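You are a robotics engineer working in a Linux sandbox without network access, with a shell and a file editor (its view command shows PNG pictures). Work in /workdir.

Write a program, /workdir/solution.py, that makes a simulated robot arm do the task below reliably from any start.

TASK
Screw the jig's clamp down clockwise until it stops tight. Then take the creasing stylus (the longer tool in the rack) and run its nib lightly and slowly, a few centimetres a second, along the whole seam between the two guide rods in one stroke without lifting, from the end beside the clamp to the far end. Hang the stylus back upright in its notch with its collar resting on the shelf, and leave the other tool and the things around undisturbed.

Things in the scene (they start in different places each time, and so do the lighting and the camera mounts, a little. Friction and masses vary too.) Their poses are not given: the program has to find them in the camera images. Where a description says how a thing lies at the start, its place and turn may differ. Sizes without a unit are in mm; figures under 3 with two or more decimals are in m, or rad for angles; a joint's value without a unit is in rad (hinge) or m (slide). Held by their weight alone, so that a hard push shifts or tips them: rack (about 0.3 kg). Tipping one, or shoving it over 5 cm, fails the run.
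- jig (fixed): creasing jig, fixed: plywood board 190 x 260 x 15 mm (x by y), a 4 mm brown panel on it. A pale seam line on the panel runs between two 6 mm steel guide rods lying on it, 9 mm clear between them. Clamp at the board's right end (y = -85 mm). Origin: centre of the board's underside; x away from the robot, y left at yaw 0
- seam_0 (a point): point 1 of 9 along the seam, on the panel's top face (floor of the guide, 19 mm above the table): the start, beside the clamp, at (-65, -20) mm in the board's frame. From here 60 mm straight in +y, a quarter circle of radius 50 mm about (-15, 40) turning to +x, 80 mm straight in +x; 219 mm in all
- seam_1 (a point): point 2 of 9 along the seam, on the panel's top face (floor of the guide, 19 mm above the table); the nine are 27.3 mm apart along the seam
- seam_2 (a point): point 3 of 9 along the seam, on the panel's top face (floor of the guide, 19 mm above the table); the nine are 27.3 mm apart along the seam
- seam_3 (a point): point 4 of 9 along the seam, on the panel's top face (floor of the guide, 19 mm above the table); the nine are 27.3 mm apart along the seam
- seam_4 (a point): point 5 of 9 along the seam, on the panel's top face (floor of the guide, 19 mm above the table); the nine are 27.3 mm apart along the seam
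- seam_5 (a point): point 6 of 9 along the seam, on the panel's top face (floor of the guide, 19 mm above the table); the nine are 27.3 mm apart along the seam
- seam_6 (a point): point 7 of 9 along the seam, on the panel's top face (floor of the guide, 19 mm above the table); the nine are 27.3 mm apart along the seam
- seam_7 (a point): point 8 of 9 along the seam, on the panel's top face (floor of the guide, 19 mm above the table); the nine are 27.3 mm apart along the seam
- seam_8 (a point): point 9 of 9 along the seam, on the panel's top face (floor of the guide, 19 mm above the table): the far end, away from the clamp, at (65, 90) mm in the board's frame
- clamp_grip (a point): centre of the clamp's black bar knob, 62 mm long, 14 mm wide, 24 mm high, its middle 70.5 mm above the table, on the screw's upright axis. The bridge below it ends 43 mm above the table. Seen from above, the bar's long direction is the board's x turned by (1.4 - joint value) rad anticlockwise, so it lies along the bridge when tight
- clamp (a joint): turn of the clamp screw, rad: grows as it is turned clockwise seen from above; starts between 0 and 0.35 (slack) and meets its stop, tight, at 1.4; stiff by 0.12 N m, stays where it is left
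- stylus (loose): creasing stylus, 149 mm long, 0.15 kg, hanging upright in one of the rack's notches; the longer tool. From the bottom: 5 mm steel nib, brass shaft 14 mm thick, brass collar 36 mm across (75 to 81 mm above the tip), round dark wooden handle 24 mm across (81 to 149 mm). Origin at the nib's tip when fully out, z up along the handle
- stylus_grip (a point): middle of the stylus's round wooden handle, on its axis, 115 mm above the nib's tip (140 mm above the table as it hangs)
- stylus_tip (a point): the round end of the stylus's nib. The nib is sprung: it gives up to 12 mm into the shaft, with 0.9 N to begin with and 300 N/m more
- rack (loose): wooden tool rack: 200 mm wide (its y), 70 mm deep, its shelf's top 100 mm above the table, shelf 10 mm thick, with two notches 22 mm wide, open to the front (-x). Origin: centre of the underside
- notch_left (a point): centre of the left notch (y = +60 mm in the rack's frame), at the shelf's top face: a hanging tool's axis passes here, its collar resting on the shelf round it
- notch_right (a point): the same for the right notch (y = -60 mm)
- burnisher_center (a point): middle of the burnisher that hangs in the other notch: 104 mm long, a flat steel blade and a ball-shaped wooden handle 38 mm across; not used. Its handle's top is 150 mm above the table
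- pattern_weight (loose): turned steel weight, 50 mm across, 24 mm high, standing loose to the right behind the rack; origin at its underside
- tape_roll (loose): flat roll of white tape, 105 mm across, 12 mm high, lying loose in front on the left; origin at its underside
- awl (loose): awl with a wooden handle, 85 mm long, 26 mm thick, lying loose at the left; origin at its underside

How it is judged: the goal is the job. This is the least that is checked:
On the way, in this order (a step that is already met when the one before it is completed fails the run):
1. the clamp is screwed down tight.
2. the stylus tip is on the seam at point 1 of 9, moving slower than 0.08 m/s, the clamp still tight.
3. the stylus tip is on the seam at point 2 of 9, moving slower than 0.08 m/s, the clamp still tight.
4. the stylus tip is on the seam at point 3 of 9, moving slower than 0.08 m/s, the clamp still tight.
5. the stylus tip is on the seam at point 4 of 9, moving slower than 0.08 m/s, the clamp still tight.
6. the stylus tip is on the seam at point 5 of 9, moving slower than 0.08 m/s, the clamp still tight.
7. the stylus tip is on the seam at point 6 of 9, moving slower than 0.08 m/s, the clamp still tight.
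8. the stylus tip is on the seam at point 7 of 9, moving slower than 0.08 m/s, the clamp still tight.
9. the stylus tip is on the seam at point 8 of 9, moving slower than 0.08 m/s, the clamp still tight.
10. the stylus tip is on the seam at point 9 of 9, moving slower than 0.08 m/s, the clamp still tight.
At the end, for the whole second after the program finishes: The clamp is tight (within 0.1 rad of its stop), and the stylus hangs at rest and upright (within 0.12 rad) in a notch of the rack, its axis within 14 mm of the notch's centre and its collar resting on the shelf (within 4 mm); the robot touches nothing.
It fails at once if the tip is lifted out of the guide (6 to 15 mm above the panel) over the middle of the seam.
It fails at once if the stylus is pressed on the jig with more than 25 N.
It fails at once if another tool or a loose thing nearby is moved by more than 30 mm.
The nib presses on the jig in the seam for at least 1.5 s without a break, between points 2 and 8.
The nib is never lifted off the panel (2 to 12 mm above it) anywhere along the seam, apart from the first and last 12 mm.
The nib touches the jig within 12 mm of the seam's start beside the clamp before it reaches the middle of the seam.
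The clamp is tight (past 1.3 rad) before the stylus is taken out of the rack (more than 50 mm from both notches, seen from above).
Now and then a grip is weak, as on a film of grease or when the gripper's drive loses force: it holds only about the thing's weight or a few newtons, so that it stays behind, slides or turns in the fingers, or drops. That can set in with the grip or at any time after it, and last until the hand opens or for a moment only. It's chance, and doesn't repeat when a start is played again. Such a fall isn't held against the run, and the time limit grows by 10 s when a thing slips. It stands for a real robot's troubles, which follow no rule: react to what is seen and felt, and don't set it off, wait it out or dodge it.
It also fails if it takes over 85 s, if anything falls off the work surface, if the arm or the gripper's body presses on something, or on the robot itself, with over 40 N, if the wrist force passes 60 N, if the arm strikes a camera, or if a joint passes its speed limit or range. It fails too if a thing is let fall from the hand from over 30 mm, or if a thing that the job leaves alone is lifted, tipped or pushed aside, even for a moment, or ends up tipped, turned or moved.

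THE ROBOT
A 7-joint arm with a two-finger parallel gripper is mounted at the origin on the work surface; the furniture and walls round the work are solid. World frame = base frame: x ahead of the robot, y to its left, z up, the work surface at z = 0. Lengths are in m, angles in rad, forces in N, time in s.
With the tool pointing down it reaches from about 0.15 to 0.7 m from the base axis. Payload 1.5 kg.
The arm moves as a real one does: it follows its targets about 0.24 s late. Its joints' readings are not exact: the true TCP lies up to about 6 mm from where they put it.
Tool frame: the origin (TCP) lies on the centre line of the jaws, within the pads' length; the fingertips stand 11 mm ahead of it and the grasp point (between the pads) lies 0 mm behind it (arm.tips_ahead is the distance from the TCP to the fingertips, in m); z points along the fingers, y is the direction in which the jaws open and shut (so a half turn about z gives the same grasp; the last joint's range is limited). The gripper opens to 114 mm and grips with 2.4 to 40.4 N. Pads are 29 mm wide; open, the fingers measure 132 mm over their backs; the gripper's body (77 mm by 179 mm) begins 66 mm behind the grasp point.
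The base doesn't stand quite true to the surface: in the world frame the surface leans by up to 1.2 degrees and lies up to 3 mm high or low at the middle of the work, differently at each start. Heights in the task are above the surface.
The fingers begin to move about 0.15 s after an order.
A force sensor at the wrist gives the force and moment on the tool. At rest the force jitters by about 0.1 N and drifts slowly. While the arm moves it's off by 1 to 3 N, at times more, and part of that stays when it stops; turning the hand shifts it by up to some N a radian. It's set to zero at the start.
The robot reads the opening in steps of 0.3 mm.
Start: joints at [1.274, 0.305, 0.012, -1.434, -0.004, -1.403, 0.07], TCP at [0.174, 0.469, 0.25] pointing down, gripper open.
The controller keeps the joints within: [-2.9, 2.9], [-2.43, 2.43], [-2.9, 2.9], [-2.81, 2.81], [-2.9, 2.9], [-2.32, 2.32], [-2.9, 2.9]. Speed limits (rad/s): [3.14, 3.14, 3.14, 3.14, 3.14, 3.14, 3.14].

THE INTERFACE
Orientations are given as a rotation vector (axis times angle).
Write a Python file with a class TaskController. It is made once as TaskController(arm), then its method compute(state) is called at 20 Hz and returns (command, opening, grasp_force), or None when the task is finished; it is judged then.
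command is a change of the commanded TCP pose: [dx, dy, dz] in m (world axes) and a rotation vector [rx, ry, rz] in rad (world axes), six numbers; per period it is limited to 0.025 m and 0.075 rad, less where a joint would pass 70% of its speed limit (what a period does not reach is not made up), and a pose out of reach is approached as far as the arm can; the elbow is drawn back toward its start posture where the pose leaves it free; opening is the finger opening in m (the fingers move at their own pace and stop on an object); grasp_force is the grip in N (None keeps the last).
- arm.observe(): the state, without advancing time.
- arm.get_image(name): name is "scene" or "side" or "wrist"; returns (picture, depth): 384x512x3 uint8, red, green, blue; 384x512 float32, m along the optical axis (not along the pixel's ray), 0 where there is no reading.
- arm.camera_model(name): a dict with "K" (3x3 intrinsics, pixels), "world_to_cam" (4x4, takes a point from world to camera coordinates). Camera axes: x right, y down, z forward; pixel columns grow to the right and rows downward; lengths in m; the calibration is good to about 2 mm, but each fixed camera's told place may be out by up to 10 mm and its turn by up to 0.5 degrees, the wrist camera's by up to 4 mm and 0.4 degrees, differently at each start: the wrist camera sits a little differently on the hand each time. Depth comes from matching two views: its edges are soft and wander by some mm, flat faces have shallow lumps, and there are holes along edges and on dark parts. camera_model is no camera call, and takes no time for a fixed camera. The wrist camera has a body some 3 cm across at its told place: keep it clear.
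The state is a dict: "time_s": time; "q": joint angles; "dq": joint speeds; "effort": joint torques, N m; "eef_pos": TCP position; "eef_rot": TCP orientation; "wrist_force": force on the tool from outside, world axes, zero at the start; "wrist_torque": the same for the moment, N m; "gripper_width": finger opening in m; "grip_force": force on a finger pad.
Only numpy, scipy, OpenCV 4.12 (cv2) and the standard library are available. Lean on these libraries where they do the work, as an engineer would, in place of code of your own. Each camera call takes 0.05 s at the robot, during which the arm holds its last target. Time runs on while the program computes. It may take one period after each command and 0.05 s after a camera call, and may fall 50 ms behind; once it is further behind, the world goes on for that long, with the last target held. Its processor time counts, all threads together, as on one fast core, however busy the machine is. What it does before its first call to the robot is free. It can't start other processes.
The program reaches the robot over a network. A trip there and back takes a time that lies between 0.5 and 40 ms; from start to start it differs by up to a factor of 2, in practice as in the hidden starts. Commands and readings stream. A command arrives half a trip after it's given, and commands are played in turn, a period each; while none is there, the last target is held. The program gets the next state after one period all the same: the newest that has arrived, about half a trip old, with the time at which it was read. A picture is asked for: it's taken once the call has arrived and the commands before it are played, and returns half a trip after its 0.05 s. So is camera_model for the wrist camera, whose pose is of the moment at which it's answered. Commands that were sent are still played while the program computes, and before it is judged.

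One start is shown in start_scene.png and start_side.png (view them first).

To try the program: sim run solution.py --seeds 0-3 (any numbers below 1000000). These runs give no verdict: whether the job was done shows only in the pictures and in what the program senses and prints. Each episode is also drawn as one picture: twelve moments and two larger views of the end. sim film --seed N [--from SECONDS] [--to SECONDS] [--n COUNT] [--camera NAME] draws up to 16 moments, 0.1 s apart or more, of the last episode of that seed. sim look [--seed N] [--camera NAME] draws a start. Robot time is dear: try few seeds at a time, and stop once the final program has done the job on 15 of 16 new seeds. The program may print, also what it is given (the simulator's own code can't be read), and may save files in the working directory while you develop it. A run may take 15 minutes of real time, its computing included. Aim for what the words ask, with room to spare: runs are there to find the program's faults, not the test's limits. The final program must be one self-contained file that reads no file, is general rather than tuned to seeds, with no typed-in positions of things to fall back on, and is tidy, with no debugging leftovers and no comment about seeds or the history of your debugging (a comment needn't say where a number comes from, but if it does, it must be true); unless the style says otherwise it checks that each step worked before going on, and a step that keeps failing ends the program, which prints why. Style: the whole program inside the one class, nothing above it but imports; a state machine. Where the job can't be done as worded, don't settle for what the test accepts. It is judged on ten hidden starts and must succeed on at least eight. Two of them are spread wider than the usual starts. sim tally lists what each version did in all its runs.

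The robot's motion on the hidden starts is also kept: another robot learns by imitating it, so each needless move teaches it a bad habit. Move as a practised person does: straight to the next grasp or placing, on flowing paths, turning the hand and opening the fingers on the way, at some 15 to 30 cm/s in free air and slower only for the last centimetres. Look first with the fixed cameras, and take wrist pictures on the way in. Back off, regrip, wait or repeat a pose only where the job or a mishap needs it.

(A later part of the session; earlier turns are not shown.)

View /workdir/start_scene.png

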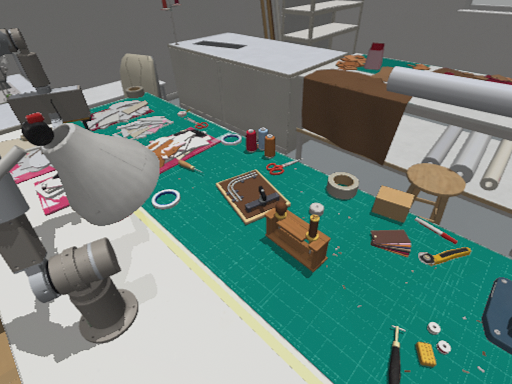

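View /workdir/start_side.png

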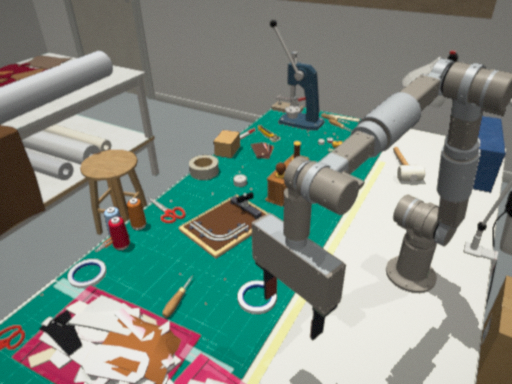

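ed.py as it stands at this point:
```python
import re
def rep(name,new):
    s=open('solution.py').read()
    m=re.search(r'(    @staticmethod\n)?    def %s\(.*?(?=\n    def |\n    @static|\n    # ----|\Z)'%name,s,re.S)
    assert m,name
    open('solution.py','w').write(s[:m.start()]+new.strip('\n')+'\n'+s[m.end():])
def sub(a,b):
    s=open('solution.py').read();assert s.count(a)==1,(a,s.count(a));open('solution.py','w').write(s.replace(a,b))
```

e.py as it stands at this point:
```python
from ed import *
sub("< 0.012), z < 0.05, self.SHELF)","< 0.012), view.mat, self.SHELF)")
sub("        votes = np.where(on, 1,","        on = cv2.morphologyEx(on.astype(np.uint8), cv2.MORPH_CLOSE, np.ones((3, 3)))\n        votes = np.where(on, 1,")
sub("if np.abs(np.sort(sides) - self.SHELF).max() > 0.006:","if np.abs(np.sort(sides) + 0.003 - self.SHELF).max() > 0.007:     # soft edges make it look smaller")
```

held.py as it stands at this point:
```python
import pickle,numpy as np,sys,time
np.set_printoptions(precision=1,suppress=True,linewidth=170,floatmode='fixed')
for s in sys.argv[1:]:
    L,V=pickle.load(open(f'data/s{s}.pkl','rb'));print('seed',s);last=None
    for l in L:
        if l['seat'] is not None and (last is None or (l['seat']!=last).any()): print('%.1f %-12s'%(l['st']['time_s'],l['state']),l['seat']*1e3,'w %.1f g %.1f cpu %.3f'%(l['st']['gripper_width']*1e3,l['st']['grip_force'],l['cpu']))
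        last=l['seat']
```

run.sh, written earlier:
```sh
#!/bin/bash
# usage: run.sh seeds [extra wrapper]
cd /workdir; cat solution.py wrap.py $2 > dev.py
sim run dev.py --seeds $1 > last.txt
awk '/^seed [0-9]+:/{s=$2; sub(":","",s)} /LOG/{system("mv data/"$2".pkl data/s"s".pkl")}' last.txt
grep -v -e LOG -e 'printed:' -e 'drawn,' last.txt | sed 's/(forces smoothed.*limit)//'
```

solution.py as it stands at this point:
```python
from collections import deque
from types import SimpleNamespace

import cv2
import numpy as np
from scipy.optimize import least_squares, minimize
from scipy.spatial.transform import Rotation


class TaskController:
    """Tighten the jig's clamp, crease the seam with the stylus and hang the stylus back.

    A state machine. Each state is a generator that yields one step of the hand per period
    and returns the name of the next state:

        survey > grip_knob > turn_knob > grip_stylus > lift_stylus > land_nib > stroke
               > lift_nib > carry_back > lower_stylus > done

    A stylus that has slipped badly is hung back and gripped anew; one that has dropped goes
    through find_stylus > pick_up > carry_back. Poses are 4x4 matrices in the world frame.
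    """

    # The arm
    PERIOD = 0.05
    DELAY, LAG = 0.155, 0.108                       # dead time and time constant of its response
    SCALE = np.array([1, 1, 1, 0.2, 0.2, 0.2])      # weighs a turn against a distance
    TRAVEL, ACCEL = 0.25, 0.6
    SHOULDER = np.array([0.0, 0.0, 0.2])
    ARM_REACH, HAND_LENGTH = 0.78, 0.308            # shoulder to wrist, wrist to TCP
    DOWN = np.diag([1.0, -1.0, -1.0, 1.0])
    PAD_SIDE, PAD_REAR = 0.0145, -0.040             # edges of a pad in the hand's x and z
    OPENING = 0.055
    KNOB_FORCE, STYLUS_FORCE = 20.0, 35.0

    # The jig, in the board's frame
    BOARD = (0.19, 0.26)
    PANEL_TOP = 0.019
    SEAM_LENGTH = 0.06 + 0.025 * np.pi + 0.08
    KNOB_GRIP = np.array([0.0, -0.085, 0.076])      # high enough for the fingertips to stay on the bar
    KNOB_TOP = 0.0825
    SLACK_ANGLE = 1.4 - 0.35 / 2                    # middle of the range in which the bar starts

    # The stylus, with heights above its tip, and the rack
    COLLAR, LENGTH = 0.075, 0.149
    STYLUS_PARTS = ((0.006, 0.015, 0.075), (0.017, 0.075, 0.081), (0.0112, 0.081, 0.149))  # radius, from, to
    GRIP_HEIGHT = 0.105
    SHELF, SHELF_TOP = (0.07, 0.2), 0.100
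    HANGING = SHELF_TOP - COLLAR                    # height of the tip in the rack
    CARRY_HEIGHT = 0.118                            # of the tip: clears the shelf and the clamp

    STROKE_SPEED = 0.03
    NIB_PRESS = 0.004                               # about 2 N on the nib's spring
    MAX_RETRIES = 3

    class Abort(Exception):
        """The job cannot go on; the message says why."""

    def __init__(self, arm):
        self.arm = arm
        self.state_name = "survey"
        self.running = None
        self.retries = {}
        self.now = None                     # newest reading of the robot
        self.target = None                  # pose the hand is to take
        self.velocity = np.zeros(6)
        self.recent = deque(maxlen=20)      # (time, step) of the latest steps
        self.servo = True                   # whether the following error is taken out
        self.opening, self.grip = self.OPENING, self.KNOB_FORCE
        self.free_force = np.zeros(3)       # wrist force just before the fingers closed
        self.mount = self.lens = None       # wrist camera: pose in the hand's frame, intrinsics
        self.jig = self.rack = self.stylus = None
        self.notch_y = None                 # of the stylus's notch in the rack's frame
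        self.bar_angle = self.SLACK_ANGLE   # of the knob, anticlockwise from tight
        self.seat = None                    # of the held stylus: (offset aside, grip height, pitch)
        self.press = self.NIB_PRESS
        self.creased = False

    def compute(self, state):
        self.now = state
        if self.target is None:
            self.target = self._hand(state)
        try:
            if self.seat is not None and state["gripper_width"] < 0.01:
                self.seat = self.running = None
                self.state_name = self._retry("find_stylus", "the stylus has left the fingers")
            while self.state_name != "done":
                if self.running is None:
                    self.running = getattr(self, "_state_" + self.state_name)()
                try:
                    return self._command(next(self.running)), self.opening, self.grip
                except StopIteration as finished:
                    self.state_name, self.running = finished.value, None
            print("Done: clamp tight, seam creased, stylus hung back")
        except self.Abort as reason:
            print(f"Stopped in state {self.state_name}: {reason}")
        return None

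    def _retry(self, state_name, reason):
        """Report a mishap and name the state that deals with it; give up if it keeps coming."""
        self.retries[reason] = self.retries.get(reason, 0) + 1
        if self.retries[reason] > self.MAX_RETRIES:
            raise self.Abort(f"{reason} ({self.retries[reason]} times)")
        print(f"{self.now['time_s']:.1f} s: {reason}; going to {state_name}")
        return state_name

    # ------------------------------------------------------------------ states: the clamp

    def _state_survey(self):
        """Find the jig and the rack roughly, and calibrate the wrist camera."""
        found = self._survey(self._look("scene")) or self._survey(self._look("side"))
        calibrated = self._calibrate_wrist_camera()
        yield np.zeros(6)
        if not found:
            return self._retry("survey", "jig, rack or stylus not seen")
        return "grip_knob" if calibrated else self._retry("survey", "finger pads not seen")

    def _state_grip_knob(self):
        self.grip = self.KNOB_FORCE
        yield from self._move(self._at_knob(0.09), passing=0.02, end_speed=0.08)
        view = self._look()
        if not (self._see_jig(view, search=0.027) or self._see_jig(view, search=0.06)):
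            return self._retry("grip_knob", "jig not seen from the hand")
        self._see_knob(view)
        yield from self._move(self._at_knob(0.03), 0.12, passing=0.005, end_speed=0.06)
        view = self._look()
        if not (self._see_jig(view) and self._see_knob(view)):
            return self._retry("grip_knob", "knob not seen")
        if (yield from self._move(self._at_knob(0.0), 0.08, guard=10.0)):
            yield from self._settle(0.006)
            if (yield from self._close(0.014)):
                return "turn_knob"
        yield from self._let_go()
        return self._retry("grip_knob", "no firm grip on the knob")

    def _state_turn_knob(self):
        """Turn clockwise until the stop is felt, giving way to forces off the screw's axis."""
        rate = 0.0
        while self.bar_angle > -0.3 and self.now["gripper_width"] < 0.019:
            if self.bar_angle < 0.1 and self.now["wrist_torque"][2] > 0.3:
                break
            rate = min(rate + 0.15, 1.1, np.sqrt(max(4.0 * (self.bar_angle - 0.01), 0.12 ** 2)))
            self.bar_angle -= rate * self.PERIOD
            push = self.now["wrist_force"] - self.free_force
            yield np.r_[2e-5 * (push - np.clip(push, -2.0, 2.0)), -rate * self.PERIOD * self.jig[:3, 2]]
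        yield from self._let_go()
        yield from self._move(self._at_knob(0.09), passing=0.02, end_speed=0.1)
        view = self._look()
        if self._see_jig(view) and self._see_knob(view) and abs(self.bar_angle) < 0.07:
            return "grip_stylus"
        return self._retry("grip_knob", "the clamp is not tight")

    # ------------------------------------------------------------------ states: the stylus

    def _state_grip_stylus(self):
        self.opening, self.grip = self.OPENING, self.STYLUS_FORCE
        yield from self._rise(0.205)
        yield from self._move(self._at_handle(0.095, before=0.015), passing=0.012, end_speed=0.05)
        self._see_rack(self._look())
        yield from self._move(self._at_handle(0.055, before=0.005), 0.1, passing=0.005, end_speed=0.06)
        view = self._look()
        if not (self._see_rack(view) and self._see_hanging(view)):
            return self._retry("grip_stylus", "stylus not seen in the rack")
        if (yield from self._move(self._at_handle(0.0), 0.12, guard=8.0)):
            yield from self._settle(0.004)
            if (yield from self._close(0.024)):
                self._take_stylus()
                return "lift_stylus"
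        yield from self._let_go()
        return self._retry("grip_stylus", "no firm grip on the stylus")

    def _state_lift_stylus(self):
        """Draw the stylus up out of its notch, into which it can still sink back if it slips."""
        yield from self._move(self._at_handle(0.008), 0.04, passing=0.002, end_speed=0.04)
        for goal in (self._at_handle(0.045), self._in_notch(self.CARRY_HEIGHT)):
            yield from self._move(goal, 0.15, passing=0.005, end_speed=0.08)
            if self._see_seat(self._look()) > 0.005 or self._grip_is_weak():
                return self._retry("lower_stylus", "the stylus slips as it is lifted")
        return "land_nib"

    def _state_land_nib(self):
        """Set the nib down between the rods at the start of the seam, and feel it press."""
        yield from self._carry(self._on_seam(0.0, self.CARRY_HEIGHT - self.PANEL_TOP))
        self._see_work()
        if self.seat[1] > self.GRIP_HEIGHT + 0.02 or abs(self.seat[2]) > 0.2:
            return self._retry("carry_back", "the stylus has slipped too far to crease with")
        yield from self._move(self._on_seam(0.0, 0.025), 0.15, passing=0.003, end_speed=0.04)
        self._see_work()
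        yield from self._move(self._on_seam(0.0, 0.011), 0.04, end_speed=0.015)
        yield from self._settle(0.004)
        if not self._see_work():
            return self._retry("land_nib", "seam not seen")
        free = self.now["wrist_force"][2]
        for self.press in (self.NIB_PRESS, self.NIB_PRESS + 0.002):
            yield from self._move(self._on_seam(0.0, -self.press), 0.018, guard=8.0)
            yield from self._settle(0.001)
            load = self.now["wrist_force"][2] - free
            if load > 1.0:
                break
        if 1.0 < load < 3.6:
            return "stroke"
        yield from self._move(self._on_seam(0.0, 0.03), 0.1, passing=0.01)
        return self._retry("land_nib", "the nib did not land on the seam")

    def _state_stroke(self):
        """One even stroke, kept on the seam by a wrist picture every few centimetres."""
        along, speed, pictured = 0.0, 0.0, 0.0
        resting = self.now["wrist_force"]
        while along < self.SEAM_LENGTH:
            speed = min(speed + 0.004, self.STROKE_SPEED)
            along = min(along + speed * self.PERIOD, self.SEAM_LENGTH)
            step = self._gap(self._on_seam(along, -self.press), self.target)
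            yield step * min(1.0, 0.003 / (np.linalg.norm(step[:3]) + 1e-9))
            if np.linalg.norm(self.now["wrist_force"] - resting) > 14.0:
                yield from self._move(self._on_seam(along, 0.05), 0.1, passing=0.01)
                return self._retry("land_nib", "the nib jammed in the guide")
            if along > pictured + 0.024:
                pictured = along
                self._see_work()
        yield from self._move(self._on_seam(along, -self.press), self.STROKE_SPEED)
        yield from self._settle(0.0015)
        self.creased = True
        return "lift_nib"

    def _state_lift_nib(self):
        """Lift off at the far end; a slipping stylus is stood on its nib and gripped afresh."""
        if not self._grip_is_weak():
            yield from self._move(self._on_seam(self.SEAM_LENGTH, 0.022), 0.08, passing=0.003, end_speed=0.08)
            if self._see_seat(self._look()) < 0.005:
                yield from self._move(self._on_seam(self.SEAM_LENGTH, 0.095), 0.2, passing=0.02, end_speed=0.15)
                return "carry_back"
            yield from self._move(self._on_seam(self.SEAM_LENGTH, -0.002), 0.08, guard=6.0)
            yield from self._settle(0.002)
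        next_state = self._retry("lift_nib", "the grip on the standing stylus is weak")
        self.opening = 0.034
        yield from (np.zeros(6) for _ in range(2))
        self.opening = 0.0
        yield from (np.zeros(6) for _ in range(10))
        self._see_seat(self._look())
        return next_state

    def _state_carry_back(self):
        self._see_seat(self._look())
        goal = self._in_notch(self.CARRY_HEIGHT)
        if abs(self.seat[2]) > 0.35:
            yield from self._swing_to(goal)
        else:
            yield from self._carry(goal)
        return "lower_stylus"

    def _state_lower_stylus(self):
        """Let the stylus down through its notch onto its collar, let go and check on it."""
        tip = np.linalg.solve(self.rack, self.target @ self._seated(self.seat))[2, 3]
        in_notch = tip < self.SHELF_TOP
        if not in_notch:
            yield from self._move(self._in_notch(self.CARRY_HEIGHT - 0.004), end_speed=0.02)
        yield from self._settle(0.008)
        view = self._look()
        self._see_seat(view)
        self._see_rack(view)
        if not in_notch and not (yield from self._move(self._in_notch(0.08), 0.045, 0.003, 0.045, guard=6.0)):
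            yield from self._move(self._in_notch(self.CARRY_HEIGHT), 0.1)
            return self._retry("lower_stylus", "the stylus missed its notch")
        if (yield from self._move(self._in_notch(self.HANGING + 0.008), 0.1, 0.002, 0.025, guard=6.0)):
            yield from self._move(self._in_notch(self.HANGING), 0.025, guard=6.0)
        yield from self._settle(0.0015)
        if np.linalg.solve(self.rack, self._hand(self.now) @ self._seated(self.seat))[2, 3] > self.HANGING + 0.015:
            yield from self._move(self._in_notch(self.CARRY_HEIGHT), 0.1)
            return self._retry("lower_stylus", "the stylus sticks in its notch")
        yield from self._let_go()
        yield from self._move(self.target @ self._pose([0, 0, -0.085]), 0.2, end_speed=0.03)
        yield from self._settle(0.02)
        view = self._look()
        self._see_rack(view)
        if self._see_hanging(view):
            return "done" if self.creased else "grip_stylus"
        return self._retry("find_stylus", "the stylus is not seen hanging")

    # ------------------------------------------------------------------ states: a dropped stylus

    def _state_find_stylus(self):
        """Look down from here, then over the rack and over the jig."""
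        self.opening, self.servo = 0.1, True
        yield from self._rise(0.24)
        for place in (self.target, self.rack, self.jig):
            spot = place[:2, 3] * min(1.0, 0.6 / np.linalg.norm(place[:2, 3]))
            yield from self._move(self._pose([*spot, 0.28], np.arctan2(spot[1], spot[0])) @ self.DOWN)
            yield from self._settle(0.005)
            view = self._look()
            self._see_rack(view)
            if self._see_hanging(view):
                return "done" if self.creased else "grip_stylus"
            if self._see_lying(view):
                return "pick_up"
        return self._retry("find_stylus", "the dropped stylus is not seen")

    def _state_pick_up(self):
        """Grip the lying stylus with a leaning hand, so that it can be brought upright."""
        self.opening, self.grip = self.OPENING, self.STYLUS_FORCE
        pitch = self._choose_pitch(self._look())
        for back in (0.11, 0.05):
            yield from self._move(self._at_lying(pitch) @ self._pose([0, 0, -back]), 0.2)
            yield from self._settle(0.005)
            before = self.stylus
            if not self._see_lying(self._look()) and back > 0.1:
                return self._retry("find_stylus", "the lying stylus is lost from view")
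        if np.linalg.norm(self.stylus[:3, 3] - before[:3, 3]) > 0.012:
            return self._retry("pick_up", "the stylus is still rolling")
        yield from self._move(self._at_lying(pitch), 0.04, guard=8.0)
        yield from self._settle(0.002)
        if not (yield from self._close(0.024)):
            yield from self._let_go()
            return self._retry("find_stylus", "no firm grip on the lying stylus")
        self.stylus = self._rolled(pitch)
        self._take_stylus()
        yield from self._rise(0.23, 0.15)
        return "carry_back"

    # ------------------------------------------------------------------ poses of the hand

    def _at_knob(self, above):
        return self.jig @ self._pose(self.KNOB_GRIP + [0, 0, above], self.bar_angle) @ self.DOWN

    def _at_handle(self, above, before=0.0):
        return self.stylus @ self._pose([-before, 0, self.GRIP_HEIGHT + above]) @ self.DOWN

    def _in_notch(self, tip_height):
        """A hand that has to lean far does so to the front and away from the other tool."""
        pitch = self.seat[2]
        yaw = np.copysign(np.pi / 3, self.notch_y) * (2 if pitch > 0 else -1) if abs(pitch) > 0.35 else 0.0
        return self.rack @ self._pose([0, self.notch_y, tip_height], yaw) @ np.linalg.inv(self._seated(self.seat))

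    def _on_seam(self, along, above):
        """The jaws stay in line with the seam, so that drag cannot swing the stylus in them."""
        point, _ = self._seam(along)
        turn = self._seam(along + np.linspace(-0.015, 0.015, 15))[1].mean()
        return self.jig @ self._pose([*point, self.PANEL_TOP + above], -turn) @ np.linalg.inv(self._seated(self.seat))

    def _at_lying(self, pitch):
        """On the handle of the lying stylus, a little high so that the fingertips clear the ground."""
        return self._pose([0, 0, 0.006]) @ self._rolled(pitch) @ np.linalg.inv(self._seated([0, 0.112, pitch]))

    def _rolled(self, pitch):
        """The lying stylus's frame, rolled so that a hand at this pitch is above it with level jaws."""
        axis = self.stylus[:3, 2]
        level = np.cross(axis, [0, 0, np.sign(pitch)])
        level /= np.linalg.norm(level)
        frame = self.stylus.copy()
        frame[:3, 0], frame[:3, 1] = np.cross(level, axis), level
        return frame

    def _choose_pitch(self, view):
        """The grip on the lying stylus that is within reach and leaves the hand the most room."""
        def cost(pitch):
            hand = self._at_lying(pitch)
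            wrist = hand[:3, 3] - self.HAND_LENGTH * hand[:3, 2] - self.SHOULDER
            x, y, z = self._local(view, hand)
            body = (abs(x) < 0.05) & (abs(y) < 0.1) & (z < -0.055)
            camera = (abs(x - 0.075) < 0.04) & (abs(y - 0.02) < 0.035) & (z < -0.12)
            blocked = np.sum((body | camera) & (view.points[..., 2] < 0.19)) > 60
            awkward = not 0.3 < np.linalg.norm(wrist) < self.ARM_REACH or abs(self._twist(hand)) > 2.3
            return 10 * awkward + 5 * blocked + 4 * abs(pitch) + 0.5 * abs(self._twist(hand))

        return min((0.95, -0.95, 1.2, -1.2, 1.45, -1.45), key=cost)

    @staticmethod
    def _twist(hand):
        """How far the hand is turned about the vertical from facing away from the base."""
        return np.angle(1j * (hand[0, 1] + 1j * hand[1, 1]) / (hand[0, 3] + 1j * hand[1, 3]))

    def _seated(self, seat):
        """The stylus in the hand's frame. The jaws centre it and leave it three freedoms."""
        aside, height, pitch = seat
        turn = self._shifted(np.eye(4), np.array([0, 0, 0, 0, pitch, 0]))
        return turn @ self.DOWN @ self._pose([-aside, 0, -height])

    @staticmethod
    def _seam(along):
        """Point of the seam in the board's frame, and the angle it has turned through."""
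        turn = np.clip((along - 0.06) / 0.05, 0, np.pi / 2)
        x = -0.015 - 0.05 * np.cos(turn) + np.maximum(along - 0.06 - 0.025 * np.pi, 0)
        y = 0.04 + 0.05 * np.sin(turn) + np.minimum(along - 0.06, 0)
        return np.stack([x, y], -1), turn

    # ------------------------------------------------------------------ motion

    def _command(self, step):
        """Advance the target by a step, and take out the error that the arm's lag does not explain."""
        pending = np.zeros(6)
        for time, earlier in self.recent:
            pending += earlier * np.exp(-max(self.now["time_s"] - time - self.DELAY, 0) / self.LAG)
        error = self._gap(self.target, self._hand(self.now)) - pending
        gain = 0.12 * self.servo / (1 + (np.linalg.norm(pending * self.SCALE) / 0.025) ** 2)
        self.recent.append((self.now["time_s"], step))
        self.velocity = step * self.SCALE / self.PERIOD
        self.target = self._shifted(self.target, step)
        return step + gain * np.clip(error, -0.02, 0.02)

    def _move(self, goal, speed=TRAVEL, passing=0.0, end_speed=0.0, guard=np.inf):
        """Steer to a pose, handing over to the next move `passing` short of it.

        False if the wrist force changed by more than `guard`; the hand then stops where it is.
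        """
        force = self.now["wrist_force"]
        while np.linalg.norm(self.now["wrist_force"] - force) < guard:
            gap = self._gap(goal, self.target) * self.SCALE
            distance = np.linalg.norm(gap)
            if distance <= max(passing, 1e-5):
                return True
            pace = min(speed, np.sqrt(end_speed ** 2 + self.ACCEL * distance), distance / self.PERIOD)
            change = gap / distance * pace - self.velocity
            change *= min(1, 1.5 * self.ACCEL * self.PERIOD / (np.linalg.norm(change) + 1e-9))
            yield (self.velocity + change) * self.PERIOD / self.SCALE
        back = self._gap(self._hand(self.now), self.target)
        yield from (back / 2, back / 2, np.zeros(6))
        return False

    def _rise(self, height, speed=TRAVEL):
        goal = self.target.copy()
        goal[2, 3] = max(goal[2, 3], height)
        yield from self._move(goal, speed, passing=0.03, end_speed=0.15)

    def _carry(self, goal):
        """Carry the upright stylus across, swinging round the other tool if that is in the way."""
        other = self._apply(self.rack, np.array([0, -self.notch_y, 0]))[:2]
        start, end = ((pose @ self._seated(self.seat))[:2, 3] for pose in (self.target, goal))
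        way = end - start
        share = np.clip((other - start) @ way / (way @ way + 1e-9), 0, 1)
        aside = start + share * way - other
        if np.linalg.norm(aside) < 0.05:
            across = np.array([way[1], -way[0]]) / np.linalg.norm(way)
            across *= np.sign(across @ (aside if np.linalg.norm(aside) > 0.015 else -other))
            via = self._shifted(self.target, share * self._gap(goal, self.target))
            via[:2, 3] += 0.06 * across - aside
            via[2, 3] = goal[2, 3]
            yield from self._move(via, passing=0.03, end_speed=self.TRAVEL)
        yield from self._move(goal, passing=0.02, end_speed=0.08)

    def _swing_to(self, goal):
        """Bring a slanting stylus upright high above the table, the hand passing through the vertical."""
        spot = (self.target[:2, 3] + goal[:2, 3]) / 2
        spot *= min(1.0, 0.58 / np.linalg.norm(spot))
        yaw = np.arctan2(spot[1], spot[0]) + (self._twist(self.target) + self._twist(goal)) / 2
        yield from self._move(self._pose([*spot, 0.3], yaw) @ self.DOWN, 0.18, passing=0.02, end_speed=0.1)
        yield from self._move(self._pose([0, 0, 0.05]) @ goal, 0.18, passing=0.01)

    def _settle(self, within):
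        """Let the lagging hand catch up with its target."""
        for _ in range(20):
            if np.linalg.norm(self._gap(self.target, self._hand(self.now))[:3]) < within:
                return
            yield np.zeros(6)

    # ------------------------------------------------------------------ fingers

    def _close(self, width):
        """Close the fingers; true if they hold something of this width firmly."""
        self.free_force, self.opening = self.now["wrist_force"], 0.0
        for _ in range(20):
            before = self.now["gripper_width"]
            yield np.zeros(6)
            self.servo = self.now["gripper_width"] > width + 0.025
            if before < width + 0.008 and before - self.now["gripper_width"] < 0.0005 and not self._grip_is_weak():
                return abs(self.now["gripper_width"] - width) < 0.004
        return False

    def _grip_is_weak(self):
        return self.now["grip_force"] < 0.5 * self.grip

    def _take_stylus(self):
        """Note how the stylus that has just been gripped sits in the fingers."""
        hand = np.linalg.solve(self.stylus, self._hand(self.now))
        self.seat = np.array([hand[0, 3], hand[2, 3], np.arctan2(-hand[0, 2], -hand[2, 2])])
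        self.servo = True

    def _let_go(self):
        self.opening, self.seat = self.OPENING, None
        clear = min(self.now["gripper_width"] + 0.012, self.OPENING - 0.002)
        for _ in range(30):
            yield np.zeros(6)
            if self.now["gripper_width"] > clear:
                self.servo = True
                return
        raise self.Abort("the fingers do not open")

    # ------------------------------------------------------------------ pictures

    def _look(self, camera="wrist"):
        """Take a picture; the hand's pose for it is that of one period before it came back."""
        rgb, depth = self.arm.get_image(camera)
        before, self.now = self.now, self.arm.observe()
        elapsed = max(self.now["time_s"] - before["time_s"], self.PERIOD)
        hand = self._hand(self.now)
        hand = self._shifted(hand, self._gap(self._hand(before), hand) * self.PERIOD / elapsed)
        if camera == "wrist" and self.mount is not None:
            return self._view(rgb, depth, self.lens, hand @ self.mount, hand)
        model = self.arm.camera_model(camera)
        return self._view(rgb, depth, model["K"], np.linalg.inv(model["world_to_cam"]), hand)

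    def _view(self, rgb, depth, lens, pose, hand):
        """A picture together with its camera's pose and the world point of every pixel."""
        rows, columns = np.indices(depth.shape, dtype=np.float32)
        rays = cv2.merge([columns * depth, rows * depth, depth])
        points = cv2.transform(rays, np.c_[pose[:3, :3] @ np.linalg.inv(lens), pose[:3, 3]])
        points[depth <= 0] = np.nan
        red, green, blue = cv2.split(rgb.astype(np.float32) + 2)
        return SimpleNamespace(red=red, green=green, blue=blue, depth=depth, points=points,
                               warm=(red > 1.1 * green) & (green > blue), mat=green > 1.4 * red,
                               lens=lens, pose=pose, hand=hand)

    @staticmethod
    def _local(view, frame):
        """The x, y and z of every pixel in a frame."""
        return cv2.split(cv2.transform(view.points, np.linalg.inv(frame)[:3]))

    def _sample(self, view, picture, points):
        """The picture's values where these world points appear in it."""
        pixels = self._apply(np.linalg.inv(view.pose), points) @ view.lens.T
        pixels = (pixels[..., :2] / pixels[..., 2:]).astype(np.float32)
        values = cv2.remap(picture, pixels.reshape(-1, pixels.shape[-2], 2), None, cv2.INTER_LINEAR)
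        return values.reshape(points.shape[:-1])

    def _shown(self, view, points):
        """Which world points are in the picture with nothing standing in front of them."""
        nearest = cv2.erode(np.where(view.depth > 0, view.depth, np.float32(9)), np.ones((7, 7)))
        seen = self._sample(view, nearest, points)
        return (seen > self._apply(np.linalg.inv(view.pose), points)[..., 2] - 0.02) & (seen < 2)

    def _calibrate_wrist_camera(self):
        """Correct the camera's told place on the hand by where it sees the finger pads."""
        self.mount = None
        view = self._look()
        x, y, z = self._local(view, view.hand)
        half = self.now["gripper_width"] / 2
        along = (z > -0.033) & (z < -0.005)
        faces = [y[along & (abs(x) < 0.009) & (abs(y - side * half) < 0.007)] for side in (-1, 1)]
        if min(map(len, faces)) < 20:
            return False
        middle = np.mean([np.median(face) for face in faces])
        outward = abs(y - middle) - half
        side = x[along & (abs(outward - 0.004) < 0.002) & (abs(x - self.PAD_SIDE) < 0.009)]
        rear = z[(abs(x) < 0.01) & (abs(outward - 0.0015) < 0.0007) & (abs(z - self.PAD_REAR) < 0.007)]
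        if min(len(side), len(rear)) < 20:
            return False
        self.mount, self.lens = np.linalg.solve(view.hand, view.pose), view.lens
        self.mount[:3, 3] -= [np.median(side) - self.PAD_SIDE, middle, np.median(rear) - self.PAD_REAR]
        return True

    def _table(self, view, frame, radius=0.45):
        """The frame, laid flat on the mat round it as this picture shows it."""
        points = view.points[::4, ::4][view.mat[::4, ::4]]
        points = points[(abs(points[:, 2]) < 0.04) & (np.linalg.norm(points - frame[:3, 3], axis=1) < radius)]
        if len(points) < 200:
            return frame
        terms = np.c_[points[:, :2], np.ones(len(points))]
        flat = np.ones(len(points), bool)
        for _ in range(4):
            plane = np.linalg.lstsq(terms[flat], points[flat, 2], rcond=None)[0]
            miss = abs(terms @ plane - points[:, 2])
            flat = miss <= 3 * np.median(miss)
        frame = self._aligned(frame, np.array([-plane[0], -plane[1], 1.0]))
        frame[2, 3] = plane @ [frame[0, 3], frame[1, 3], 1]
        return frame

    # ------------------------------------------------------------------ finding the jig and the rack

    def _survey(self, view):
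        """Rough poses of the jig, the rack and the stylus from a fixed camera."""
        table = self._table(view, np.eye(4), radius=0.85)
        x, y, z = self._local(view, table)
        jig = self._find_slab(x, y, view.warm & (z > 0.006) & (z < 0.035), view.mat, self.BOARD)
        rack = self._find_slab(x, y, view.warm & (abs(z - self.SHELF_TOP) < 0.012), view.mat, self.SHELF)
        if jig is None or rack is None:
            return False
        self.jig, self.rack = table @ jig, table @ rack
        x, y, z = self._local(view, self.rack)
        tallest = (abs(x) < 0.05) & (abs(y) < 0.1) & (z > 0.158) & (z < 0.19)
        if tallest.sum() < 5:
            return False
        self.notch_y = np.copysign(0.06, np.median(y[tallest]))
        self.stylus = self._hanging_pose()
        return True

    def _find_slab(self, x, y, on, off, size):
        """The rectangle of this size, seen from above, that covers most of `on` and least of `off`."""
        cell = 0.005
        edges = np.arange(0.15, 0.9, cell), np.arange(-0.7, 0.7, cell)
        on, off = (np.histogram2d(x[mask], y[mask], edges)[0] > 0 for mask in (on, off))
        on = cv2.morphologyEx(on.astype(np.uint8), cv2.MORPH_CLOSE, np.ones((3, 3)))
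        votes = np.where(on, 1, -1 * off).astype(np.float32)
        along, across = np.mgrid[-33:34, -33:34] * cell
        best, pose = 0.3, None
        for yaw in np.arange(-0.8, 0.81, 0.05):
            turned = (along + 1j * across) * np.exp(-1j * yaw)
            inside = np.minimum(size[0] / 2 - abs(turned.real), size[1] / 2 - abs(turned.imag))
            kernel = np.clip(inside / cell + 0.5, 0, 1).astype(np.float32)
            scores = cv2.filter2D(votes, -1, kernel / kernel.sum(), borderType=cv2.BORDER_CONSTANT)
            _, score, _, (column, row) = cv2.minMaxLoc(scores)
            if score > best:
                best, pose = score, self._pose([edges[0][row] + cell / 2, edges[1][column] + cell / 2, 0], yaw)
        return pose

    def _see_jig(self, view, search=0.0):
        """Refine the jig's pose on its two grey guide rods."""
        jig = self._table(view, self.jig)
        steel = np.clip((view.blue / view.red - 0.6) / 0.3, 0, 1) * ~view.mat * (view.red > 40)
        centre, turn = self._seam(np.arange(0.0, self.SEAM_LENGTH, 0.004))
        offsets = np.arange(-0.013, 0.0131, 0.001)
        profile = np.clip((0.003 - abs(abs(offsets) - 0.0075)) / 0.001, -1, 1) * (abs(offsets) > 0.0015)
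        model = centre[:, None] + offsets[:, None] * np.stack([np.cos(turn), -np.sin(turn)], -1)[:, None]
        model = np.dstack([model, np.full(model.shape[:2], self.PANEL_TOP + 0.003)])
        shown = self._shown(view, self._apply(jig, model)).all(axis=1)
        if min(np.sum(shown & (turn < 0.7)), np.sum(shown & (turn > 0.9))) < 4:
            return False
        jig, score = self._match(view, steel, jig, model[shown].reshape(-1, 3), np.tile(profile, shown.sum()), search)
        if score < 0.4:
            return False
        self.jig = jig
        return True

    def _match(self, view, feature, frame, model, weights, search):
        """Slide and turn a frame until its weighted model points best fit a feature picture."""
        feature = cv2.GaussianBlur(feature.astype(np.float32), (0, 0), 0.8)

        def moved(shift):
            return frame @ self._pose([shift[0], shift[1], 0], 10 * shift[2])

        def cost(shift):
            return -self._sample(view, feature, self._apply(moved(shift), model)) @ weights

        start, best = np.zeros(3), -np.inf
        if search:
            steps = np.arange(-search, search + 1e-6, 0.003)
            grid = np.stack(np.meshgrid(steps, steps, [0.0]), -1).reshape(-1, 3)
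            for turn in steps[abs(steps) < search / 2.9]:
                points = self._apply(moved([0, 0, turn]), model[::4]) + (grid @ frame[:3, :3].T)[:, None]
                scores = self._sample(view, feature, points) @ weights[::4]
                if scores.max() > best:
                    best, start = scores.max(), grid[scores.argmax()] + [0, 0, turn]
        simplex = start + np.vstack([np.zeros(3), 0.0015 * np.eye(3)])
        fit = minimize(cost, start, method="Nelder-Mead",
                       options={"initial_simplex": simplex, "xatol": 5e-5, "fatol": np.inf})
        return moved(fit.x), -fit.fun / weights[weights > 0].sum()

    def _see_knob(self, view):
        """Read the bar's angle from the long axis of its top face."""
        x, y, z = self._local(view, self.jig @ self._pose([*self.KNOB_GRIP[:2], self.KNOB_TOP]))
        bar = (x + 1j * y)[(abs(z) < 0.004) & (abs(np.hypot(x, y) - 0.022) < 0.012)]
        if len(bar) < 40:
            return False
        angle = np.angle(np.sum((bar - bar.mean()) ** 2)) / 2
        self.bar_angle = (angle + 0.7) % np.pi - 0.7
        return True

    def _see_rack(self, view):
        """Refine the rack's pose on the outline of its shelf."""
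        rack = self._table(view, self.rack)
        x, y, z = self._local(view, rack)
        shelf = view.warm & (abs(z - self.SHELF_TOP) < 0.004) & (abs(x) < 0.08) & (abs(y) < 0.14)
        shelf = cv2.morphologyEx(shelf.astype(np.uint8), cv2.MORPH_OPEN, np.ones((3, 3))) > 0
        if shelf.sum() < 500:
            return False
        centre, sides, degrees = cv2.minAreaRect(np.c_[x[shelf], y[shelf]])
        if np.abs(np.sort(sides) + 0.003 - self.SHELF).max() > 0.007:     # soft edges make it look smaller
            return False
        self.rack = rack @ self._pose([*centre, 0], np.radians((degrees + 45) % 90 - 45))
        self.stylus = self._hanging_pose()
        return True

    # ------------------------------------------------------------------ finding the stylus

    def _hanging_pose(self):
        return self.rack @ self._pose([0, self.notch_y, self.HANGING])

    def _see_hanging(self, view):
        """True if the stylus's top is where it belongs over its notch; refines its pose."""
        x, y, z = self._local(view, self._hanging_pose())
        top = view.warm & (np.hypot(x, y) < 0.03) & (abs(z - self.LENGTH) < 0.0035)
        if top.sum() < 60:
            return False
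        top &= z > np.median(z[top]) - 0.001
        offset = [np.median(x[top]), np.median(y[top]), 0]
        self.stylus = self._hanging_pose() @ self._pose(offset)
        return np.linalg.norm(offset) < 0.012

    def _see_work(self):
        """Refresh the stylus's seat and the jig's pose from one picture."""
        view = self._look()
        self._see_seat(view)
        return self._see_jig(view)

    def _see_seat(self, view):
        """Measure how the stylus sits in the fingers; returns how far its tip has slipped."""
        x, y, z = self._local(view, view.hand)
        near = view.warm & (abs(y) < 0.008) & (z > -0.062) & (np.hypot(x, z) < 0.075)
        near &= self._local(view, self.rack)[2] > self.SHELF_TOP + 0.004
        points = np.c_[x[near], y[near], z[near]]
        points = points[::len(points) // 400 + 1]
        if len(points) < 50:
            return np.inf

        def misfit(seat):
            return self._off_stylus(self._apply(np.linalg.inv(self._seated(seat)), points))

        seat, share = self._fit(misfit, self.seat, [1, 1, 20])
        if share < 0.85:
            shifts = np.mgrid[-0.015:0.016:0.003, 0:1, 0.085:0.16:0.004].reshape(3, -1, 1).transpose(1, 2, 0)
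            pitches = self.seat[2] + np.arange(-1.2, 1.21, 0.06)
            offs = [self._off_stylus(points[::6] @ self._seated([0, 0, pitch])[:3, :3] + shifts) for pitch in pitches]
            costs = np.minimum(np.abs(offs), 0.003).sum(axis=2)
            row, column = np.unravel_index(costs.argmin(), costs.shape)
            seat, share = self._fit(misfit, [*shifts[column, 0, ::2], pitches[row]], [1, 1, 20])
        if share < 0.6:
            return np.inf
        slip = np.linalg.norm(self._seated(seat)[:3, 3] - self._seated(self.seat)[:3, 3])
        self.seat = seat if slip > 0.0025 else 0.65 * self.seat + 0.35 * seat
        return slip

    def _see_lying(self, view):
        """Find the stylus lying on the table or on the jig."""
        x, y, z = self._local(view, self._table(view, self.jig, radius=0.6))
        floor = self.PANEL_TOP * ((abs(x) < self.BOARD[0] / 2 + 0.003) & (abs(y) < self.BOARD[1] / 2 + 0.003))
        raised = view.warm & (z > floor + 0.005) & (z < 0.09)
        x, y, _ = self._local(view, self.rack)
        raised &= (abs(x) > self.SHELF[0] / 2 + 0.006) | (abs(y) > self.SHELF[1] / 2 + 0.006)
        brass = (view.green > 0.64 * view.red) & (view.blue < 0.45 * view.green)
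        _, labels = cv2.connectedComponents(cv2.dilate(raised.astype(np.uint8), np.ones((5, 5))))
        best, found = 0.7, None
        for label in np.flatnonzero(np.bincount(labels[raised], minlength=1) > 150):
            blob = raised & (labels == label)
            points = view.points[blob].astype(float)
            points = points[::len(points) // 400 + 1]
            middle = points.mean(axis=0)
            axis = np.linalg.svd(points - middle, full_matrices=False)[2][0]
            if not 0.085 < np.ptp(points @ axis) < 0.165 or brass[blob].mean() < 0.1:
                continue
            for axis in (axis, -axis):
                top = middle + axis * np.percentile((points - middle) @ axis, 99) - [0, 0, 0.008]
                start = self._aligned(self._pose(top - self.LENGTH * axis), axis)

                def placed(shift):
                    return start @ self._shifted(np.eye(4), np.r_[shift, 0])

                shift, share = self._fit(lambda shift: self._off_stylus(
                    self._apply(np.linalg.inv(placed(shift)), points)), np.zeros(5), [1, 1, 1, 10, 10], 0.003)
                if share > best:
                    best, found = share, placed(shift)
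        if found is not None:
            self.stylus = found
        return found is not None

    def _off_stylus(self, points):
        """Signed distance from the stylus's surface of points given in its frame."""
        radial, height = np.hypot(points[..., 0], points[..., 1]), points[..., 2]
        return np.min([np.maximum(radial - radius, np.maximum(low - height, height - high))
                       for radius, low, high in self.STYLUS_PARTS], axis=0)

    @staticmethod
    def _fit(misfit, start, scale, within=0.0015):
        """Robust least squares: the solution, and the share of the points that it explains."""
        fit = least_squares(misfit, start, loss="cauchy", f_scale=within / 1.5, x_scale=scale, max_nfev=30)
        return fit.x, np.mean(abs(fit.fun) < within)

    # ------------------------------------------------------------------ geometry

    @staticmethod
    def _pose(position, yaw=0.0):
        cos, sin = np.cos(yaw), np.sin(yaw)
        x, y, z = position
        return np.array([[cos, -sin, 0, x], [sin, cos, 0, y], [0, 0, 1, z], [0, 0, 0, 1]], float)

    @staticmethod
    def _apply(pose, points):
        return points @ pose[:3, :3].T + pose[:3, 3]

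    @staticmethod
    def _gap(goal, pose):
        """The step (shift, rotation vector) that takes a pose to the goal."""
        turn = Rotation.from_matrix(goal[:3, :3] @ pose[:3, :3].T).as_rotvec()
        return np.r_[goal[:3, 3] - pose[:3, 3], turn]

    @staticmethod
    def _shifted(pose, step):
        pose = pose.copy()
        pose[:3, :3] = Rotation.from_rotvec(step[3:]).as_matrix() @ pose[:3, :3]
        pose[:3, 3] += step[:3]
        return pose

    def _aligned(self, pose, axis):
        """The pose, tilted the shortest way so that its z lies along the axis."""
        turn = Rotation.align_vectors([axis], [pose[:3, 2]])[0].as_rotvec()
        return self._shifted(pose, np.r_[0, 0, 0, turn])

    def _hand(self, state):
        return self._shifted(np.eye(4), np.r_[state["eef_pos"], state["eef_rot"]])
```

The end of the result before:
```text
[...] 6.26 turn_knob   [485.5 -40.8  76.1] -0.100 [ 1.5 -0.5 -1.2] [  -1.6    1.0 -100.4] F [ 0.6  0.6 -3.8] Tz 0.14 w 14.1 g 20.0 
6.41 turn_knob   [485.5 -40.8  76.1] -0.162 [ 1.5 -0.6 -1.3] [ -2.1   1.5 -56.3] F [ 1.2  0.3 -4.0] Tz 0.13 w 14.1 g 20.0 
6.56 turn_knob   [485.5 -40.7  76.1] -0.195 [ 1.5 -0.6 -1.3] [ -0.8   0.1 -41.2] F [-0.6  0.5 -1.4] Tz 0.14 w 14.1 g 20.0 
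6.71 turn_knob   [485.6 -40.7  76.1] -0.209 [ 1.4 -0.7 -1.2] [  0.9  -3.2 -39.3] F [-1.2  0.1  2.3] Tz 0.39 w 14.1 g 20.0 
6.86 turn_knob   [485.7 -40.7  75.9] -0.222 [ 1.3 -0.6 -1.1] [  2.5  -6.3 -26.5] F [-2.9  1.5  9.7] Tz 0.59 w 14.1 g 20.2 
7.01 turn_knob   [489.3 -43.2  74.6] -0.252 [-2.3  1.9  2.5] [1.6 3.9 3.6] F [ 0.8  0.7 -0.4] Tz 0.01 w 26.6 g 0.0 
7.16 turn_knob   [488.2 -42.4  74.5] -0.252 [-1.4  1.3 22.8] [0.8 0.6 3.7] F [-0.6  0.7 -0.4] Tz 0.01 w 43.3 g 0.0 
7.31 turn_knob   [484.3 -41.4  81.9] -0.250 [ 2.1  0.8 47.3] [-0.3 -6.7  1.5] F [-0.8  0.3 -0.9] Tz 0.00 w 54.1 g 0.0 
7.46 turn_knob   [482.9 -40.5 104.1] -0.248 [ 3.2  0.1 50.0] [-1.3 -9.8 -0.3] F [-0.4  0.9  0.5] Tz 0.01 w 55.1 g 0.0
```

```bash
cd /workdir; cat > e.py <<'E'
from ed import *
sub('< 0.5 * self.grip','< 0.85 * self.grip')
rep('_state_lift_stylus','''
    def _state_lift_stylus(self):
        """Draw the stylus up out of its notch, into which it can still sink back if it slips."""
        for goal, speed in ((self._at_handle(0.012), 0.04), (self._at_handle(0.045), 0.15),
                            (self._in_notch(self.CARRY_HEIGHT), 0.15)):
            for step in self._move(goal, speed, passing=0.005, end_speed=0.08):
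                yield step
                if self._grip_is_weak():
                    return self._retry("lower_stylus", "the grip on the stylus gives way")
            if speed > 0.1 and self._see_seat(self._look()) > 0.005:
                return self._retry("lower_stylus", "the stylus slips as it is lifted")
        return "land_nib"
''')
sub('''        view = self._look()
        if not (self._see_rack(view) and self._see_hanging(view)):
            return self._retry("grip_stylus", "stylus not seen in the rack")
''','''        view, expected = self._look(), self.notch_y
        if not (self._see_rack(view) and self._see_hanging(view) and self.notch_y == expected):
            return self._retry("grip_stylus", "stylus not seen below the hand")
''')
rep('_see_hanging','''
    def _see_hanging(self, view):
        """True if the stylus's top is where it belongs over one of the notches; refines its pose."""
        x, y, z = self._local(view, self.rack)
        top = view.warm & (np.hypot(x, abs(y) - self.NOTCH_Y) < 0.03) & (abs(z - self.HANGING - self.LENGTH) < 0.0035)
        if top.sum() < 60:
            return False
        top &= z > np.median(z[top]) - 0.001
        x, y = np.median(x[top]), np.median(y[top])
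        self.notch_y = np.copysign(self.NOTCH_Y, y)
        self.stylus = self.rack @ self._pose([x, y, self.HANGING])
        return np.hypot(x, y - self.notch_y) < 0.012
''')
sub('np.copysign(0.06, np.median','np.copysign(self.NOTCH_Y, np.median')
sub('SHELF, SHELF_TOP = (0.07, 0.2), 0.100','SHELF, SHELF_TOP, NOTCH_Y = (0.07, 0.2), 0.100, 0.06')
E
python e.py
cat > inj.sh <<'E'
#!/bin/bash
# usage: inj.sh seeds kind state delay
cat > inj.py <<F
_B2 = TaskController
class TaskController(_B2):
    t0=None; fired=0
    def _grip_is_weak(s):
        if '$2'=='weak' and s.state_name=='$3' and not s.fired and s.now['time_s']>=(s.t0 or s.now['time_s'])+$4:
            s.fired=1; return True
        return super()._grip_is_weak()
    def compute(s, st):
        r=super().compute(st)
        if s.state_name=='$3' and s.t0 is None: s.t0=st['time_s']
        if r is not None and '$2'!='weak' and s.t0 is not None and st['time_s']>=s.t0+$4 and s.fired<{'drop':8,'slide':1,'weak':0}['$2']:
            s.fired+=1; return r[0],0.03,r[2]
        return r
F
./run.sh $1 inj.py
E
chmod +x inj.sh; ./inj.sh 16-17 weak lift_nib 0; python held.py 16 17 | grep -v -e stroke -e land; ./inj.sh 18-20 drop land_nib 1.0
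```

```text
seed 16: ran (32.51 s, 0.26 s of it while the program computed)
  peaks : {'wrist_N': 13.83, 'joint_speed': 0.37}
    survey@0.0 grip_knob@0.3 turn_knob@5.1 grip_stylus@7.9 lift_stylus@10.9 land_nib@11.8 stroke@15.4 23.5 s: the grip on the standing stylus is weak; going to lift_nib
    lift_nib@23.5 carry_back@24.8 lower_stylus@27.0 Done: clamp tight, seam creased, stylus hung back
    done@31.1 
seed 17: ran (34.09 s, 0.32 s of it while the program computed)
  peaks : {'wrist_N': 4.62, 'joint_speed': 0.35}
    survey@0.0 grip_knob@0.3 turn_knob@4.6 grip_stylus@7.4 lift_stylus@11.3 land_nib@12.2 stroke@16.9 25.0 s: the grip on the standing stylus is weak; going to lift_nib
    lift_nib@25.0 carry_back@26.3 lower_stylus@29.2 Done: clamp tight, seam creased, stylus hung back
    done@32.6 
2 run
seed 16
10.9 lift_stylus  [ -0.4 104.4   2.2] w 23.3 g 35.0 cpu 0.000
11.4 lift_stylus  [  0.8 101.6   2.3] w 23.3 g 35.0 cpu 0.018
24.1 lift_nib     [-0.1 99.1  7.1] w 23.3 g 34.9 cpu 0.024
24.5 lift_nib     [-0.2 99.1  7.0] w 23.3 g 34.9 cpu 0.021
24.8 carry_back   [-0.1 99.2  6.0] w 23.3 g 34.9 cpu 0.031
27.4 lower_stylus [-0.1 99.2  4.7] w 23.3 g 34.9 cpu 0.028
seed 17
11.3 lift_stylus  [ -0.3 103.9   2.7] w 23.3 g 35.0 cpu 0.001
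11.8 lift_stylus  [ -0.1 103.5   2.9] w 23.3 g 35.0 cpu 0.020
25.6 lift_nib     [-0.7 99.5 -7.1] w 23.3 g 35.0 cpu 0.019
26.0 lift_nib     [-0.7 99.5 -7.2] w 23.3 g 35.0 cpu 0.027
26.3 carry_back   [-0.7 99.5 -5.5] w 23.3 g 35.0 cpu 0.027
29.6 lower_stylus [-0.6 99.5 -7.3] w 23.3 g 35.0 cpu 0.022
seed 18: ran (54.7 s, 0.33 s of it while the program computed)
  peaks : {'wrist_N': 4.83, 'joint_speed': 0.35}
    survey@0.0 grip_knob@0.3 turn_knob@4.7 grip_stylus@7.2 lift_stylus@10.7 land_nib@11.6 13.4 s: the stylus has left the fingers; going to find_stylus
    find_stylus@13.4 pick_up@14.7 carry_back@20.5 lower_stylus@24.2 28.0 s: the stylus is not seen hanging; going to find_stylus
    find_stylus@27.9 grip_stylus@30.8 lift_stylus@33.5 land_nib@34.4 stroke@38.5 lift_nib@46.6 carry_back@47.3 lower_stylus@49.8 Done: clamp tight, seam creased, stylus hung back
    done@53.2 
seed 19: ran (54.24 s, 0.2 s of it while the program computed)
  peaks : {'wrist_N': 6.41, 'joint_speed': 0.74}
    survey@0.0 grip_knob@0.3 turn_knob@4.7 grip_stylus@7.4 lift_stylus@10.8 land_nib@11.7 13.2 s: the stylus has slipped too far to crease with; going to carry_back
    carry_back@13.1 13.7 s: the stylus has left the fingers; going to find_stylus
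    find_stylus@13.7 pick_up@14.7 carry_back@22.7 lower_stylus@26.1 grip_stylus@29.9 lift_stylus@33.2 land_nib@34.1 stroke@38.1 lift_nib@46.2 carry_back@46.9 lower_stylus@49.4 Done: clamp tight, seam creased, stylus hung back
    done@52.8 
seed 20: ran (5.54 s, 0.17 s of it while the program computed)
  peaks : {'wrist_N': 1.88, 'joint_speed': 0.18}
    survey@0.0 grip_knob@0.3 3.6 s: knob not seen; going to grip_knob
    4.1 s: jig not seen from the hand; going to grip_knob
    4.1 s: jig not seen from the hand; going to grip_knob
    4.2 s: jig not seen from the hand; going to grip_knob
    Stopped in state grip_knob: jig not seen from the hand (4 times)
3 run
```

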